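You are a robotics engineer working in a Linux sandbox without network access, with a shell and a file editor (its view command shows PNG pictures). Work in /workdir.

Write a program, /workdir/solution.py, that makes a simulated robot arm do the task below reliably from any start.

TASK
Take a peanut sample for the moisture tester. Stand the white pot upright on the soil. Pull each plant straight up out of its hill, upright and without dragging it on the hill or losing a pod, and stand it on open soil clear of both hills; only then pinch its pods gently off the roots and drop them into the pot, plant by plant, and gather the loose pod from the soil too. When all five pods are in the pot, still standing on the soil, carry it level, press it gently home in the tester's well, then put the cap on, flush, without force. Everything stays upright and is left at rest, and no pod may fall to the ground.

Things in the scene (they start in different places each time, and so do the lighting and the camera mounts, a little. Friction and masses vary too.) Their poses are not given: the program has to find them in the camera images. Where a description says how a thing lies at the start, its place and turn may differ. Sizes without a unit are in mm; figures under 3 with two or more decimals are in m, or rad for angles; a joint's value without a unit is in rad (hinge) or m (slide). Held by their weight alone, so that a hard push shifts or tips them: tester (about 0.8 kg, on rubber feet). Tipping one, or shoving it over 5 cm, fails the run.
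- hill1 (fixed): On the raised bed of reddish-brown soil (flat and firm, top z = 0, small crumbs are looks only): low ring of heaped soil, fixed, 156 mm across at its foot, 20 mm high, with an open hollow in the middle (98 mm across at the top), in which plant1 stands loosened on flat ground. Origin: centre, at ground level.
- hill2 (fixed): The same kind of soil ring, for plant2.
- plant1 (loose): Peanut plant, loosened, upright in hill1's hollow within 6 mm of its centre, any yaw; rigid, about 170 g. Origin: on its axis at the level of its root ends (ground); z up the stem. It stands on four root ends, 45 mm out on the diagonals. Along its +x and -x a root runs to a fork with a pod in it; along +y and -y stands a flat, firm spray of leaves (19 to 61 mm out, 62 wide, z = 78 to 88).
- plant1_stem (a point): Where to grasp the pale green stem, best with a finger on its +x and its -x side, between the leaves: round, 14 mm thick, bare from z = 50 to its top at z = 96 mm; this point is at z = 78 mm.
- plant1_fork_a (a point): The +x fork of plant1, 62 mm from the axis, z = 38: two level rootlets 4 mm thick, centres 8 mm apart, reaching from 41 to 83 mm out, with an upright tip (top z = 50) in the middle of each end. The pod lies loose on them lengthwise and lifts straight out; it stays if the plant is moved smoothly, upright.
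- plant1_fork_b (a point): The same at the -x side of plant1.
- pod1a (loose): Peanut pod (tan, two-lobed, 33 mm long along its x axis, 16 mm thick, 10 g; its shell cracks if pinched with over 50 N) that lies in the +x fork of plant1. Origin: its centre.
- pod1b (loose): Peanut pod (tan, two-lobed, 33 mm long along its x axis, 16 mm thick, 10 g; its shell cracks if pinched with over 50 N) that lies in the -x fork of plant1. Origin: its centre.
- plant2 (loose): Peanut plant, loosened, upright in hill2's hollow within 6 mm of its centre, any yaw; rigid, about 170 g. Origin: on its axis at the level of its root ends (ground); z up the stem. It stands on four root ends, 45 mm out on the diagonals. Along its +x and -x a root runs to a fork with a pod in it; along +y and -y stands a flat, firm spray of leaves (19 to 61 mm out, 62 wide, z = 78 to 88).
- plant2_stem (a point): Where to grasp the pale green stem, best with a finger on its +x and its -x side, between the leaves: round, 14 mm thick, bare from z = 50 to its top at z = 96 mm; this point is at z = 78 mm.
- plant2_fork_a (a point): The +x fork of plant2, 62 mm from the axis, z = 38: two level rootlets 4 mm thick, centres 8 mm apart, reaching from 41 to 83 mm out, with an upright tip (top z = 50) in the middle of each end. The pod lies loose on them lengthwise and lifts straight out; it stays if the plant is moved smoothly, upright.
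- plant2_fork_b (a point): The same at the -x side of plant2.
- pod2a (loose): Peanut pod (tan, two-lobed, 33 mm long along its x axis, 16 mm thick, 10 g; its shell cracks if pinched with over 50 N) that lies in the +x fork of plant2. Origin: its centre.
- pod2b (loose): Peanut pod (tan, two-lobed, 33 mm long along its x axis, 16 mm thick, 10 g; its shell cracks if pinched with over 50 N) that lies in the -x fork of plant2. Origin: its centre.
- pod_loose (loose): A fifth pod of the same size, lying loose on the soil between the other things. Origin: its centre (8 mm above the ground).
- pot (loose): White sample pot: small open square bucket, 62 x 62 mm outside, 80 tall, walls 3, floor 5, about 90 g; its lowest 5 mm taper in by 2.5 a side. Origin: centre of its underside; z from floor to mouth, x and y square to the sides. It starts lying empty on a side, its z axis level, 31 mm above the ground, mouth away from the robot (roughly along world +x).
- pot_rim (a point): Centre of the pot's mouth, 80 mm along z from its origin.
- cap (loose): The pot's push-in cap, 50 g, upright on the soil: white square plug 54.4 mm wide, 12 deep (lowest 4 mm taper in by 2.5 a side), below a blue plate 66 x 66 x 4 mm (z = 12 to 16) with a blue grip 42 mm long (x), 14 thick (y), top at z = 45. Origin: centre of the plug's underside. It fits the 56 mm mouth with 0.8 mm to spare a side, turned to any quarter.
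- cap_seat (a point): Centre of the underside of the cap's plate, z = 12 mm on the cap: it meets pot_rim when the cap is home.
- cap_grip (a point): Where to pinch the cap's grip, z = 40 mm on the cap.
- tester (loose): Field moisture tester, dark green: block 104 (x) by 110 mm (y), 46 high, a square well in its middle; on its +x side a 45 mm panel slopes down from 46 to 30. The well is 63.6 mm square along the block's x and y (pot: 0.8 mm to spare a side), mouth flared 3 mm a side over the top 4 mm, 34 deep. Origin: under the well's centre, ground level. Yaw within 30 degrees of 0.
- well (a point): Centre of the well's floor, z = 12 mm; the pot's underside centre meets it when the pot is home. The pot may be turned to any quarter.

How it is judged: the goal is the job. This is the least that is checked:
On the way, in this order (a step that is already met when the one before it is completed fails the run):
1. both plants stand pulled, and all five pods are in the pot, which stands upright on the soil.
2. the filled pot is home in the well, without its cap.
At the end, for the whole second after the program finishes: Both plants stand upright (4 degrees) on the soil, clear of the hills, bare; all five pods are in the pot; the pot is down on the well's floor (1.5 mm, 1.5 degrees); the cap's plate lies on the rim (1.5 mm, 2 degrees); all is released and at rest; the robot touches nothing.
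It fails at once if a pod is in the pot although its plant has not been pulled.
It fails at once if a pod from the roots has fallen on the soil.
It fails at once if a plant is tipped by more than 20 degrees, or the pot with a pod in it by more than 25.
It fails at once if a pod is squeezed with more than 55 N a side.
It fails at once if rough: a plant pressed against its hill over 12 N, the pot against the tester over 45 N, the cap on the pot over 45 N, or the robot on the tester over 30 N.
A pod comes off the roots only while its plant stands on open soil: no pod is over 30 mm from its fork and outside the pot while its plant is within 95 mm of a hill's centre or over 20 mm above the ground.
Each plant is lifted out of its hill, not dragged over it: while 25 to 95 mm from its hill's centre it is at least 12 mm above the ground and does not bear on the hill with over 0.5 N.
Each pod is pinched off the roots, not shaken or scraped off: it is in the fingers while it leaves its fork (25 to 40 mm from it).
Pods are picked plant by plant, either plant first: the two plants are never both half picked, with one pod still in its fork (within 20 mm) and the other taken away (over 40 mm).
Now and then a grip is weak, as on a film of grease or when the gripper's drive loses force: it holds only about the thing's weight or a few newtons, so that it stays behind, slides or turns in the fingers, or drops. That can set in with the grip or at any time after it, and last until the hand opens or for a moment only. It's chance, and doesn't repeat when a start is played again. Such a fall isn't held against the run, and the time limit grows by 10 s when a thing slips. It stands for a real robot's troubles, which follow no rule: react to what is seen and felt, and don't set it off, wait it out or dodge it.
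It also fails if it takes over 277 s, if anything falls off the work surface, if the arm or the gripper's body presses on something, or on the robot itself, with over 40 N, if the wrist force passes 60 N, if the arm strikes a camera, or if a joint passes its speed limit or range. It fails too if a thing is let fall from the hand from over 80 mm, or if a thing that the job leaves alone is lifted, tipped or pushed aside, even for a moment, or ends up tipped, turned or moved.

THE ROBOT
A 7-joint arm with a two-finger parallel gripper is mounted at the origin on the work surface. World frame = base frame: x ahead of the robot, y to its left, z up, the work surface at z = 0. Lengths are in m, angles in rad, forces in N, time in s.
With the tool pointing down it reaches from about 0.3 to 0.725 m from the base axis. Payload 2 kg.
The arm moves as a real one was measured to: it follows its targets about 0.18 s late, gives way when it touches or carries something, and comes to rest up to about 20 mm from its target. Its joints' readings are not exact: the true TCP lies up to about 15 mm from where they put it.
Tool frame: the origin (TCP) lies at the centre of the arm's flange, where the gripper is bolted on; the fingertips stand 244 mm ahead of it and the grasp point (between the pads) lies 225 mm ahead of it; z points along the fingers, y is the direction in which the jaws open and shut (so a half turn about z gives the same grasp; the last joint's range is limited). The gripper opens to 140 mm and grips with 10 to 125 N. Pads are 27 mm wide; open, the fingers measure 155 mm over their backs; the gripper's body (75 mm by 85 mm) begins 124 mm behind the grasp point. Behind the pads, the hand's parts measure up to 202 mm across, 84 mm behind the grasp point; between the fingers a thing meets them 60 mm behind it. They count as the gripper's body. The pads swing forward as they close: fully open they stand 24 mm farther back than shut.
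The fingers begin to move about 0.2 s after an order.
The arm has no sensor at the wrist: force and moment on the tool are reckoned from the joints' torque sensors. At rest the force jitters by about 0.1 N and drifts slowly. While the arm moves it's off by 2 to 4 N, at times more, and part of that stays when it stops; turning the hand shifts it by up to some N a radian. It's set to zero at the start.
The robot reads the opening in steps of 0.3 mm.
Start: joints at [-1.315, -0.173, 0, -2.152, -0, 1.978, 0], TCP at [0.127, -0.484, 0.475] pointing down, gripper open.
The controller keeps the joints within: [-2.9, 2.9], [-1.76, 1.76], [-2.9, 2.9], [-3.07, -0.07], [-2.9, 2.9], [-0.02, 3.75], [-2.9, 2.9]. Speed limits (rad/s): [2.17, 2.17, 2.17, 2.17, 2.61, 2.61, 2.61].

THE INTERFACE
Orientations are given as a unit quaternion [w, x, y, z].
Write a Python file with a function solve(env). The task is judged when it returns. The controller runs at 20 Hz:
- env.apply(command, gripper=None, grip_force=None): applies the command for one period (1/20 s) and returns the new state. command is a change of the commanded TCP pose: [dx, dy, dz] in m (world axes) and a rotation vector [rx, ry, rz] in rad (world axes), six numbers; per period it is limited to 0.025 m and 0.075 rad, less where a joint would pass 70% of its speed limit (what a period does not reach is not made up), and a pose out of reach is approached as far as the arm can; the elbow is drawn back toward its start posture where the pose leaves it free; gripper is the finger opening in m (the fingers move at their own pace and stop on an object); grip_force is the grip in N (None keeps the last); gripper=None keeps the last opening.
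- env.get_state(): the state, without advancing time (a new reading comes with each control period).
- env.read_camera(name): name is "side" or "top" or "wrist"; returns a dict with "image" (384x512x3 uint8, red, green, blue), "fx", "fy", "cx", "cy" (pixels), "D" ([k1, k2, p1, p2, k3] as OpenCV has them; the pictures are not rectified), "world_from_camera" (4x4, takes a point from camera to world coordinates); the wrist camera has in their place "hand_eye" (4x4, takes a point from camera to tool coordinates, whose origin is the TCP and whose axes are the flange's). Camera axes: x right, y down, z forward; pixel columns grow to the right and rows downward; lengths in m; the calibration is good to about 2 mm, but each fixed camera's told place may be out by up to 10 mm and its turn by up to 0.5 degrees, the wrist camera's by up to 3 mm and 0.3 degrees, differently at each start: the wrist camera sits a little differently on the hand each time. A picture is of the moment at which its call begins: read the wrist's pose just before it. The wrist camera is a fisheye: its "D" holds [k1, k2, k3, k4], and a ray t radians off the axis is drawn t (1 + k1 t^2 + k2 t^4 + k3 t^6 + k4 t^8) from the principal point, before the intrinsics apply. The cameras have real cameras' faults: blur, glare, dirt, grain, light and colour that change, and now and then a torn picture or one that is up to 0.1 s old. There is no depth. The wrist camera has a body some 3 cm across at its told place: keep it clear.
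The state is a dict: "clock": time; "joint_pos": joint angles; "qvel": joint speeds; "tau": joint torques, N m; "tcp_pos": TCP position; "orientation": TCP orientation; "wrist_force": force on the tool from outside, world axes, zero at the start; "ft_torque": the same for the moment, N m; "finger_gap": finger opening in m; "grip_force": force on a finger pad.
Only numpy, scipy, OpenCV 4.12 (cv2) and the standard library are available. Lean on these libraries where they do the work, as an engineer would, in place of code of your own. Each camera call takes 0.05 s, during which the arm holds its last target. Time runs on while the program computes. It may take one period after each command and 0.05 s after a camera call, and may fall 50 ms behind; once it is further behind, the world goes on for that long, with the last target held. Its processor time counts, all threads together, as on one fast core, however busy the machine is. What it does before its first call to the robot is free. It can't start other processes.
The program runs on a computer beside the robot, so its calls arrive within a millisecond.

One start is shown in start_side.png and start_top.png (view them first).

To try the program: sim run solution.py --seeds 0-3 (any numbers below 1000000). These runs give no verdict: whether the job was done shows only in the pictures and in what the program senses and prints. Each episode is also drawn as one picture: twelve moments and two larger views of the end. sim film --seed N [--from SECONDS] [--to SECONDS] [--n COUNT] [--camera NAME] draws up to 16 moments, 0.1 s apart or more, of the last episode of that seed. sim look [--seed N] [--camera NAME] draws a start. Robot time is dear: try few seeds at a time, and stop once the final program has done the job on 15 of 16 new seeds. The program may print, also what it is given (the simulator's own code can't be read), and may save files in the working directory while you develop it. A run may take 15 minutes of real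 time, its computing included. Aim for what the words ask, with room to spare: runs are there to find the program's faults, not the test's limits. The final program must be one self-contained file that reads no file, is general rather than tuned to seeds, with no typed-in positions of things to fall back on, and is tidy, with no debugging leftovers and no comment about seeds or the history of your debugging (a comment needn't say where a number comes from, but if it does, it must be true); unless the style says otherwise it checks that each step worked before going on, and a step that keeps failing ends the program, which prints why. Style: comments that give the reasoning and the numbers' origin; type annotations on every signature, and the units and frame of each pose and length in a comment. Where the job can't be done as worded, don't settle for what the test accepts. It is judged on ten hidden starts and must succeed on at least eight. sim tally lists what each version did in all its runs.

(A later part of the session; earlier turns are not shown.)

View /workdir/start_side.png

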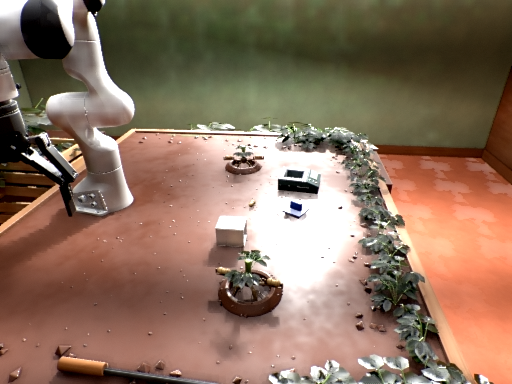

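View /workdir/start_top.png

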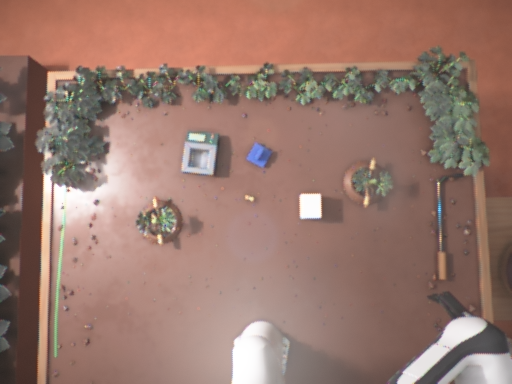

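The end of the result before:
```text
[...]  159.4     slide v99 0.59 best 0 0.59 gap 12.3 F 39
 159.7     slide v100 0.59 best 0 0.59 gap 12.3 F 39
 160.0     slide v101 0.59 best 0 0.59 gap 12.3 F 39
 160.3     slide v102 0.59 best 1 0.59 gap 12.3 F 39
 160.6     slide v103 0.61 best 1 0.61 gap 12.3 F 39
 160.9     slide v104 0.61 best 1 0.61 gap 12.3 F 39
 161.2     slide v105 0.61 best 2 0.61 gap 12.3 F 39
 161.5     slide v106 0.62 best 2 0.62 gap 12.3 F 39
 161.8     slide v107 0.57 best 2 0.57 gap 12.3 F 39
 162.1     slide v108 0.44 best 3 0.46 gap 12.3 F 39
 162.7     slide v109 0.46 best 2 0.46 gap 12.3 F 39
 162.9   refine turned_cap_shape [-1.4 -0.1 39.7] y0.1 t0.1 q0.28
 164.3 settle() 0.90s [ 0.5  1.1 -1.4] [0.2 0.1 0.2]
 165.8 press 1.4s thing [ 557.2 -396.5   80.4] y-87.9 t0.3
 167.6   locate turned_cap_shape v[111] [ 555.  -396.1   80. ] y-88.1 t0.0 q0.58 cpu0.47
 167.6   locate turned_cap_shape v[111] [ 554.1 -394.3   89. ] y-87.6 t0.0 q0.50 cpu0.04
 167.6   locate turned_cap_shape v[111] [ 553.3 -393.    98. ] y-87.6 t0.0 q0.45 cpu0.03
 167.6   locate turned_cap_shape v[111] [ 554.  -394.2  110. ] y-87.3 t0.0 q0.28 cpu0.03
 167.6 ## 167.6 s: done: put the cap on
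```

```bash
cd /workdir && cp solution.py dev/sol_v11.py && cat > dev/p20.py <<'EOF'
import sys; sys.path.insert(0,'dev')
from ed import Ed
e=Ed()
# ---- propped hypotheses shared by all things
e.rep('''def traced(view''','''def level_or_propped(views: Sequence[View], shape: Shape, level: Fit) -> Fit:
    """A dropped thing's best level fit, or a clearly better one with the thing propped on something."""
    # On a hill, a rim or a pod it leans some 0.25 rad, about a foot 40 mm from its axis.
    leans = [nudged(level.place, 0.01 * Z, 0.25 * np.array([np.cos(way), np.sin(way), 0]))
             for way in np.arange(8) * np.pi / 4]
    starts = [level.place] + [start for lean in leans for start in turns(lean, 0.1, 0.1)]
    propped = locate(views, shape, starts, 0.024, height=0.008, lean=0.15, step=0.003)
    return propped if propped.quality > 1.2 * level.quality else level


def refit_held(view: View, shape: Shape, held: Array) -> Fit:
    """A thing's pose in the hand frame after it has slid down, swung or spun between the pads."""
    slides = np.stack(np.meshgrid(spread(0.008, 0.002), 0.0, np.arange(-0.004, 0.042, 0.002)), -1).reshape(-1, 3)
    fits = []
    for swing in spread(0.3, 0.075):
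        for spin in spread(0.14, 0.07):
            start = pose(yaw=spin, pitch=swing) @ held
            scores = scan([view], shape, start, slides, 1.5)
            fits.append(Fit(nudged(start, slides[scores.argmax()]), float(scores.max())))
    return max((refine([view], shape, fit.place, (0.002, 0.001, 0.002, 0.02, 0.04, 0.04))
                for fit in sorted(fits, key=merit)[-3:]), key=merit)


def traced(view''')
e.between('''        level = locate(views, thing.shape, starts, reach, step=step)
''','''    def survey''','''        self.accept(thing, level_or_propped(views, thing.shape, locate(views, thing.shape, starts, reach, step=step)))

''')
e.save()
EOF
python3 dev/p20.py && cat > dev/t20.py <<'EOF'
from show import *
import time
R=load(3); V=R['V']; views=[V[8],V[9]]
def ps(T): return '%s y%.1f t%.1f'%((T[:3,3]*1e3).round(1),np.degrees(yaw_of(T)),np.degrees(tilt_of(T)))
ims=[];lab=[]
for t,ids,cams,(n,kw),T,q in R['fits']:
    if ids==[8,9]:
        t0=time.time(); f=level_or_propped(views,getattr(S,n),Fit(T,q)); print(n,q,ps(f.place),f.quality,time.time()-t0)
        for v in views: ims.append(draw(v,getattr(S,n),f.place)); lab.append('%s %.2f'%(n,f.quality))
R=load(4); V=R['V']
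for i in (11,17,20,22,25,28,37,45,59,66,70,91,100,109):
    t,ids,cams,(n,kw),T,q=[f for f in R['fits'] if f[1]==[i]][0]
    v=V[i]; v.camera=cams[0]; t0=time.time(); sh=partial(getattr(S,n),**kw); f=refit_held(v,sh,T); print(i,n,ps(T),'->',ps(f.place),round(f.quality,2),time.time()-t0)
    if i in(17,20,25,66,100,109): ims.append(draw(v,sh,f.place)); lab.append('%d %.2f'%(i,f.quality))
mosaic(ims,'m0.png',6,lab)
EOF
OMP_NUM_THREADS=1 python3 dev/t20.py
```

View /workdir/m0.png

```text
pot_shape 0.3287084427433991 [498.5   5.2  10.8] y47.9 t25.2 0.8701924853894198 1.8884589672088623
lying_pot_shape 0.2951067743497805 [514.8  19.8  14. ] y138.3 t10.7 0.42252958038759286 0.5545811653137207
lying_pot_shape 0.2602617058660465 [520.5  29.3   8.4] y-42.0 t1.2 0.4105835256836118 0.5775814056396484
11 plant_shape [-1.  -0.  77.5] y89.9 t0.6 -> [-10.6  -0.9  75.9] y90.4 t12.5 0.44 0.8541605472564697
17 plant_shape [-1.  -0.  77.5] y89.9 t0.6 -> [-10.6  -0.2  77.9] y90.3 t12.9 0.51 0.8346958160400391
20 plant_shape [-1.  -0.  85.5] y89.9 t0.6 -> [-3.4  0.1 80.7] y93.6 t1.0 0.31 0.8395407199859619
22 plant_shape [-1.  -0.  85.5] y89.9 t0.6 -> [-1.6  0.4 76.4] y93.2 t4.6 0.32 0.8975405693054199
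25 plant_shape [-1.  -0.  85.5] y89.9 t0.6 -> [ 13.2   0.3 125.5] y94.7 t4.6 0.26 0.8715360164642334
28 plant_shape [-1.  -0.  85.5] y89.9 t0.6 -> [ 17.8   1.4 119.6] y94.8 t12.9 0.26 0.869847297668457
37 plant_shape [-0.1 -0.  77.1] y89.8 t0.3 -> [-4.1  0.  75.4] y90.3 t3.9 0.37 0.8846502304077148
45 plant_shape [-0.1 -0.  77.1] y89.8 t0.3 -> [ 5.1  0.1 74.5] y90.6 t8.8 0.38 0.9107449054718018
59 pot_shape [-0.4 -0.  62.1] y-90.1 t0.1 -> [ 6.8 -0.1 97.4] y-90.4 t10.9 0.4 0.9334292411804199
66 pot_shape [-0.4 -0.  62.1] y-90.1 t0.1 -> [5.900e+00 1.000e-01 1.016e+02] y-90.3 t10.6 0.43 0.9134371280670166
70 pot_shape [-0.4 -0.  62.1] y-90.1 t0.1 -> [5.900e+00 1.000e-01 1.013e+02] y-90.3 t10.6 0.45 0.8767340183258057
91 turned_cap_shape [-0.4 -0.  39.8] y0.2 t0.1 -> [ 3.   0.1 33.3] y0.3 t19.3 0.38 0.8182244300842285
100 turned_cap_shape [-0.4 -0.  39.8] y0.2 t0.1 -> [ 5.   0.8 44. ] y0.1 t18.7 0.35 0.8109450340270996
109 turned_cap_shape [-0.4 -0.  39.8] y0.2 t0.1 -> [ 3.4 -0.3 50.9] y0.1 t9.3 0.42 0.782153844833374
```

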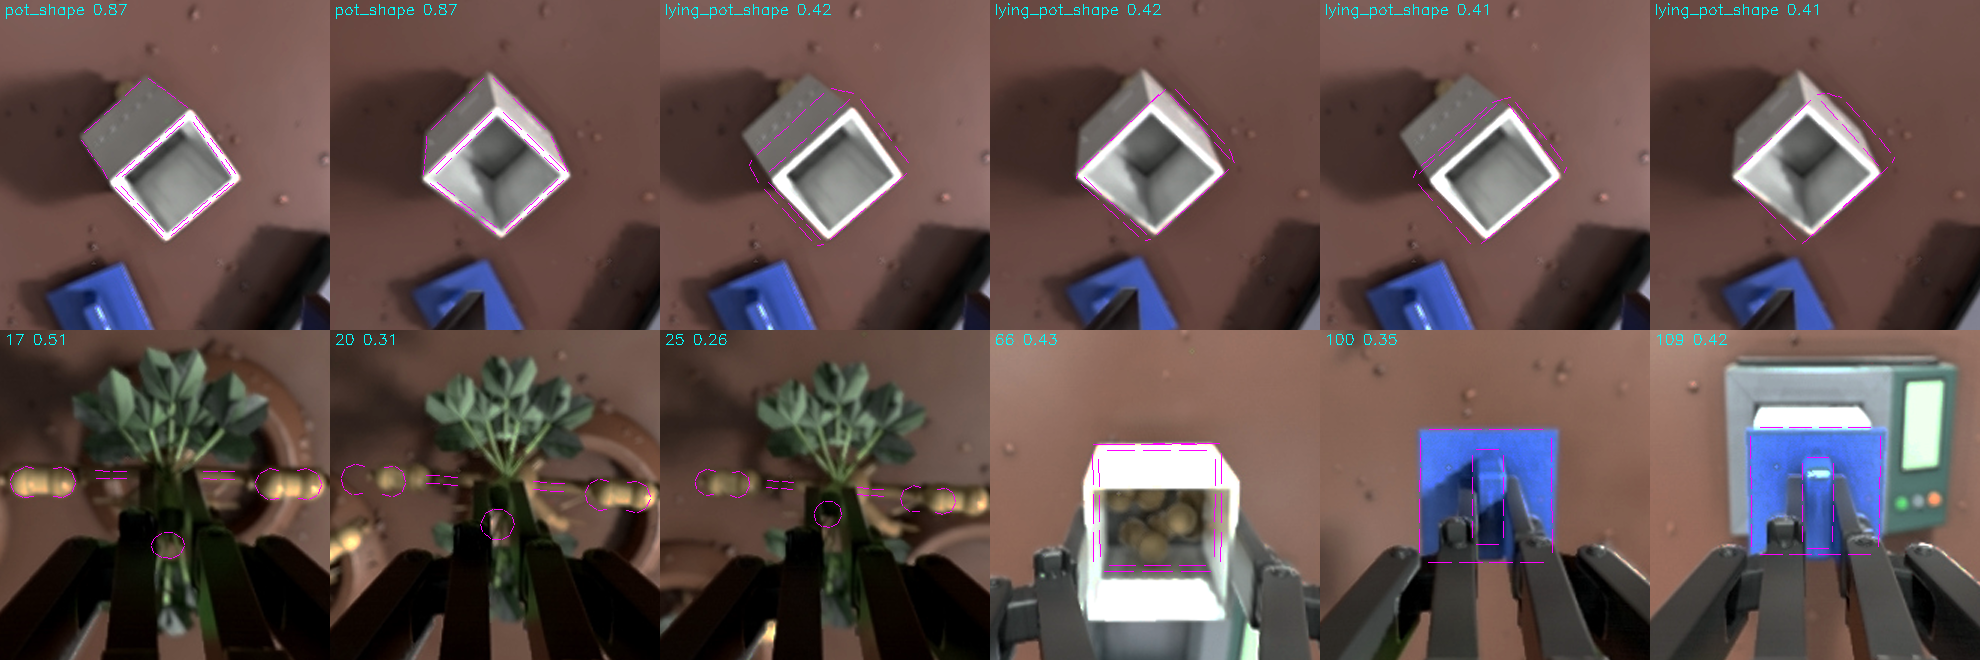

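```bash
cd /workdir && cat > dev/p21.py <<'EOF'
import sys; sys.path.insert(0,'dev')
from ed import Ed
e=Ed()
e.between('def refit_held(','def traced(view','')
e.between('def cap_shape(eye','def tester_shape','''def cap_shape(eye: Array) -> Array:
    """The outline, and the top of the grip, which tells the cap's quarters apart."""
    return np.array(loop(silhouette(CAP_CORNERS, eye), BLUE) + loop(CAP_CORNERS[8:], ANY, 0.012))


''')
e.rep('"cap", turned_cap_shape','"cap", cap_shape')
e.rep('''TRIES = 4
''','''POT_SURE = 0.47  # a pot in the wrong posture fits the pot's own edges to 0.42
TRIES = 4
''')
e.rep('''    outline: Shape | None = None  # its edges as the camera saw them before it was lifted
''','''    outline: Shape | None = None  # its edges as the camera saw them before it was lifted
    score: float = 0.0  # how clear that outline was when last seen in its place
    askew: bool = False  # whether it has shifted too far for the camera to follow
''')
e.between('    def see_slide(self)','    def carry(self','''    def see_slide(self) -> None:
        """Raise a setback if the camera sees that the thing has moved in the fingers.

        In recorded pictures the best slide scored at most 1.05 times no slide when the thing was held
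        fast, and 1.2 times or more when it was 12 mm lower; a change of background cost the outline
        less than half of its score.  A second picture rules out a torn one.
        """
        load = self.load
        if load.askew:
            return
        slides = np.arange(0, 0.042, 0.002)[:, None] * Z
        for _ in range(2):
            scores = scan([self.view_load(False)], load.outline, load.place, slides, blur=1.0, half=20.0)
            best, gone = int(scores.argmax()), scores.max() < 0.4 * load.score
            if not gone and (best < 3 or scores[best] < 1.2 * scores[:2].max()):
                load.score = max(scores.max(), 0.9 * load.score)
                return
        if not gone:
            load.place = nudged(load.place, slides[best])
            raise Slid(f"the {load.thing.name} slid {slides[best, 2] * 1000:.0f} mm in the fingers")
        load.askew = True
        if load.thing not in self.plants:
            raise Setback(f"the {load.thing.name} has shifted in the fingers")
        # A plant must not be left on its hill, so it goes on as if it hung by the very top of its stem.
        load.place = at_height(load.place, fingertip(self.arm.gap) - HAND[2, 3] + 0.096)
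        raise Slid(f"{load.thing.name} has slid far down the fingers")

    def check_grip(self) -> None:
        """Raise a setback if the gripper's drive has lost most of its force."""
        if self.weak(self.load.grip):
            raise Setback(f"the grip on the {self.load.thing.name} has gone weak")

''')
e.rep('''    def grasp(self, thing''','''    def weak(self, grip: Grip) -> bool:
        return self.arm.state["grip_force"] < 0.5 * grip.force

    def grasp(self, thing''')
e.rep('''and self.arm.state["grip_force"] < 0.5 * grip.force:
            self.report''','''and self.weak(grip):
            self.report''')
e.rep('''        A slide during the lift is a setback, as the thing can be put back.  Further on there may be
        nowhere to put it, so it is lifted again and carried on, for as long as the fingers have it.
''','''        A slide during the lift is a setback, as the thing can be put back.  Further on there may be
        nowhere to put it, so it is lifted again and carried on, for as long as the fingers have it.
''')
e.rep('''        self.carry(upright(load.thing.place, place[2, 3]), min(speed, 0.1))
''','''        self.carry(upright(load.thing.place, place[2, 3]), min(speed, 0.1))
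        if clearance(load.thing.place[:3, 3] * (1, 1, 0), self.hindrances(load.thing)) > ROOM:
            self.check_grip()
''')
e.rep('''        """Lower the thing in the hand, by feel from a margin (m) above the soil, and let go."""
''','''        """Lower the thing in the hand, by feel from a margin (m) above the soil, and let go.

        It may hang 30 mm higher than is thought, if the worst was assumed after a slide.
        """
''')
e.rep('margin - 0.012, 3.0)','margin - 0.03, 3.0)')
e.between('    def empty_hand(self)','    # ----','''    def over_soil(self, thing: Thing) -> bool:
        """Whether a thing can be put straight down: a plant stands even on a hill, the rest need flat soil."""
        return thing in self.plants or clearance(thing.place[:3, 3] * (1, 1, 0), self.others(thing)) > 0.045

    def empty_hand(self) -> None:
        """After a setback, put down what is still in the fingers, and draw back."""
        self.arm.halt()
        load = self.load
        if load:
            thing = load.thing
            thing.place, thing.lost = self.arm.hand() @ load.place, True
            try:
                if not self.over_soil(thing):
                    height = 0.112 if thing is self.cap else 0.062
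                    self.carry_over(pose(self.spot_near(thing) + height * Z, yaw_of(thing.place)), 0.15)
                self.set_down(0.04)
                return
            except Setback as setback:
                self.report(f"setback: {setback}")
                self.arm.halt()
        self.let_go(min(self.arm.gap + 0.02, WIDE))

''')
e.rep('''        if clearance(load.thing.place[:3, 3] * (1, 1, 0), self.hindrances(load.thing)) > ROOM:
            self.check_grip()
''','''        if self.over_soil(load.thing) and self.weak(load.grip):
            raise Setback(f"the grip on the {load.thing.name} has gone weak")
''')
e.between('    def check_grip(self)','    def carry(self','')
e.rep('''        A slide during the lift is a setback, as the thing can be put back.  Further on there may be
        nowhere to put it, so it is lifted again and carried on, for as long as the fingers have it.
''','''        A slide or a weak grip during the lift is a setback, as the thing can be put back.  Further on
        there may be nowhere to put it, so after a slide it is lifted again and carried on.
''')
e.between('''        best = max(standing, reverse if''','    def plan_standing','''        lying = level_or_propped(views, lying_pot_shape, reverse if reverse.quality > 1.15 * lying.quality else lying)
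        standing = level_or_propped(views, pot_shape, standing)
        best = max(standing, lying, key=merit)
        self.accept(self.pot, best, POT_SURE)
        self.pot.shape, self.pot.blocks = ((pot_shape, POT_BLOCKS) if best is standing
                                           else (lying_pot_shape, LYING_POT_BLOCKS))

    def shift_pot(self, height: float) -> None:
        """Carry the standing pot at a height (m) to the nearest open soil."""
        self.take(self.pot, POT_GRIP)
        self.carry_over(pose(self.spot_near(self.pot) + height * Z, yaw_of(self.pot.place)), 0.1)
        self.set_down()

''')
e.rep('''lying or standing at one of some heights (m)."""''','''lying, propped, or standing at one of some heights (m)."""''')
e.rep('''    def accept(thing: Thing, found: Fit) -> None:
        thing.lost = found.quality < FAIR
''','''    def accept(thing: Thing, found: Fit, least: float = FAIR) -> None:
        thing.lost = found.quality < least
''')
e.between('    def stand_pot(self)','''        if plan is None:
            # Too far''','''    def stand_pot(self) -> None:
        """See to it that the pot stands level on open soil."""
        if self.pot.lost:
            self.find_pot([0.0], 0.12)
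        if self.pot.shape is lying_pot_shape:
            self.turn_pot()
        if tilt_of(self.pot.place) > 0 or clearance(self.pot.place[:3, 3] * (1, 1, 0), self.others(self.pot)) < 0.06:
            self.shift_pot(0.062)

    def turn_pot(self) -> None:
        """Turn the lying pot upright."""
        plan = self.plan_standing() if tilt_of(self.pot.place) == 0 else None
''')
e.rep('# Too far out or hemmed in for the slanted grasp: first move it with a grasp from above.','# Too far out, hemmed in or propped for the slanted grasp: first move it with a grasp from above.')
e.rep('''        if found.quality > SURE:
            self.pot.place, self.pot.shape''','''        if found.quality > POT_SURE:
            self.pot.place, self.pot.shape''')
e.rep('''            self.take(self.pot, POT_GRIP)
            self.carry_over(pose(self.spot_near(self.pot) + 0.025 * Z, yaw_of(self.pot.place)), 0.1)
            self.set_down()
''','''            self.shift_pot(0.025)
''')
e.rep('''        if self.pot.lost:
            self.find_pot([0.0], 0.05)
        if pod.fork''','''        if self.pot.lost:
            self.find_filled_pot([0.0])
            self.stand_pot()
        if pod.fork''')
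e.rep('''            self.find_pot([0.0, WELL_FLOOR, TESTER_TOP - 0.002], 0.05)
            if self.pot.shape is not pot_shape:
                raise Failure("the filled pot has fallen over")
''','''            self.find_filled_pot([0.0, WELL_FLOOR, TESTER_TOP - 0.002])
''')
e.rep('''    def shift_pot(self''','''    def find_filled_pot(self, levels: Sequence[float]) -> None:
        """Find the pot, at one of some heights (m), once there may be pods in it."""
        self.find_pot(levels, 0.05)
        if self.pot.shape is not pot_shape:
            raise Failure("the filled pot has fallen over")

    def shift_pot(self''')
e.between('''        local = min(quarters(0.074)''','''            self.feel()
            try:
                self.arm.move(self.pot.place @ local''','''        # If the pot is not seen, or is met, the next try is a quarter turn away, where the glare differs.
        first, second, *_ = sorted(quarters(0.074), key=lambda local: self.effort(self.pot.place @ local))
        for local in (first, second) * 2:
            self.arm.move(at_height(self.pot.place @ local, TRAVEL), 0.4, watch=self.feel)
            self.arm.settle(0.004, self.feel)
            found = locate([self.eyes.wrist(False)], pot_shape, [self.pot.place], 0.008)
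            if found.quality < SURE:
                found = locate([self.eyes.wrist()], pot_shape, turns(self.pot.place, 0.3), 0.025)
            if found.quality < 0.35:  # the pod and the fingers hide much of it
                continue
            self.pot.place = found.place
''')
e.rep('raise Failure("the fingers do not go into the pot")','raise Failure("the pot is not to be seen, or the fingers do not go into it")')
e.save()
EOF
python3 dev/p21.py && python3 -c "import solution" && sed -i 's/turned_cap_shape/cap_shape/' dev/*.py; sed -i "s/^import solution as S;/import solution as S; S.turned_cap_shape=S.cap_shape;/" dev/show.py; grep -n "def find_pot" -A22 solution.py; sim --help | head -30; nproc
```

```text
1263:    def find_pot(self, levels: Sequence[float], reach: float) -> None:
1264-        """Find the pot within reach (m) of where it was, lying, propped, or standing at one of some heights (m)."""
1265-        last = self.pot.place
1266-        near = pose(last[:3, 3] * (1, 1, 0), np.arctan2(-last[0, 1], last[1, 1]))  # its y axis stays level
1267-        views = self.look_round(near)
1268-        starts = [start for z in levels for start in turns(at_height(near, z), np.pi / 4, 0.12)]
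1269-        standing = locate(views, pot_shape, starts, reach, step=0.005)
1270-        lying = locate(views, lying_pot_shape, turns(near, np.pi / 2, 0.12), reach, step=0.005)
1271-        # End for end it differs only by its taper, and it seldom tumbles so far.
1272-        reverse = locate(views, lying_pot_shape, [nudged(lying.place, turn=np.pi * Z)], 0.006)
1273-        lying = level_or_propped(views, lying_pot_shape, reverse if reverse.quality > 1.15 * lying.quality else lying)
1274-        standing = level_or_propped(views, pot_shape, standing)
1275-        best = max(standing, lying, key=merit)
1276-        self.accept(self.pot, best, POT_SURE)
1277-        self.pot.shape, self.pot.blocks = ((pot_shape, POT_BLOCKS) if best is standing
1278-                                           else (lying_pot_shape, LYING_POT_BLOCKS))
1279-
1280-    def find_filled_pot(self, levels: Sequence[float]) -> None:
1281-        """Find the pot, at one of some heights (m), once there may be pods in it."""
1282-        self.find_pot(levels, 0.05)
1283-        if self.pot.shape is not pot_shape:
1284-            raise Failure("the filled pot has fallen over")
1285-
usage: sim [-h] {run,look,film,tally} ...

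positional arguments:
  {run,look,film,tally}

options:
  -h, --help            show this help message and exit
4
```

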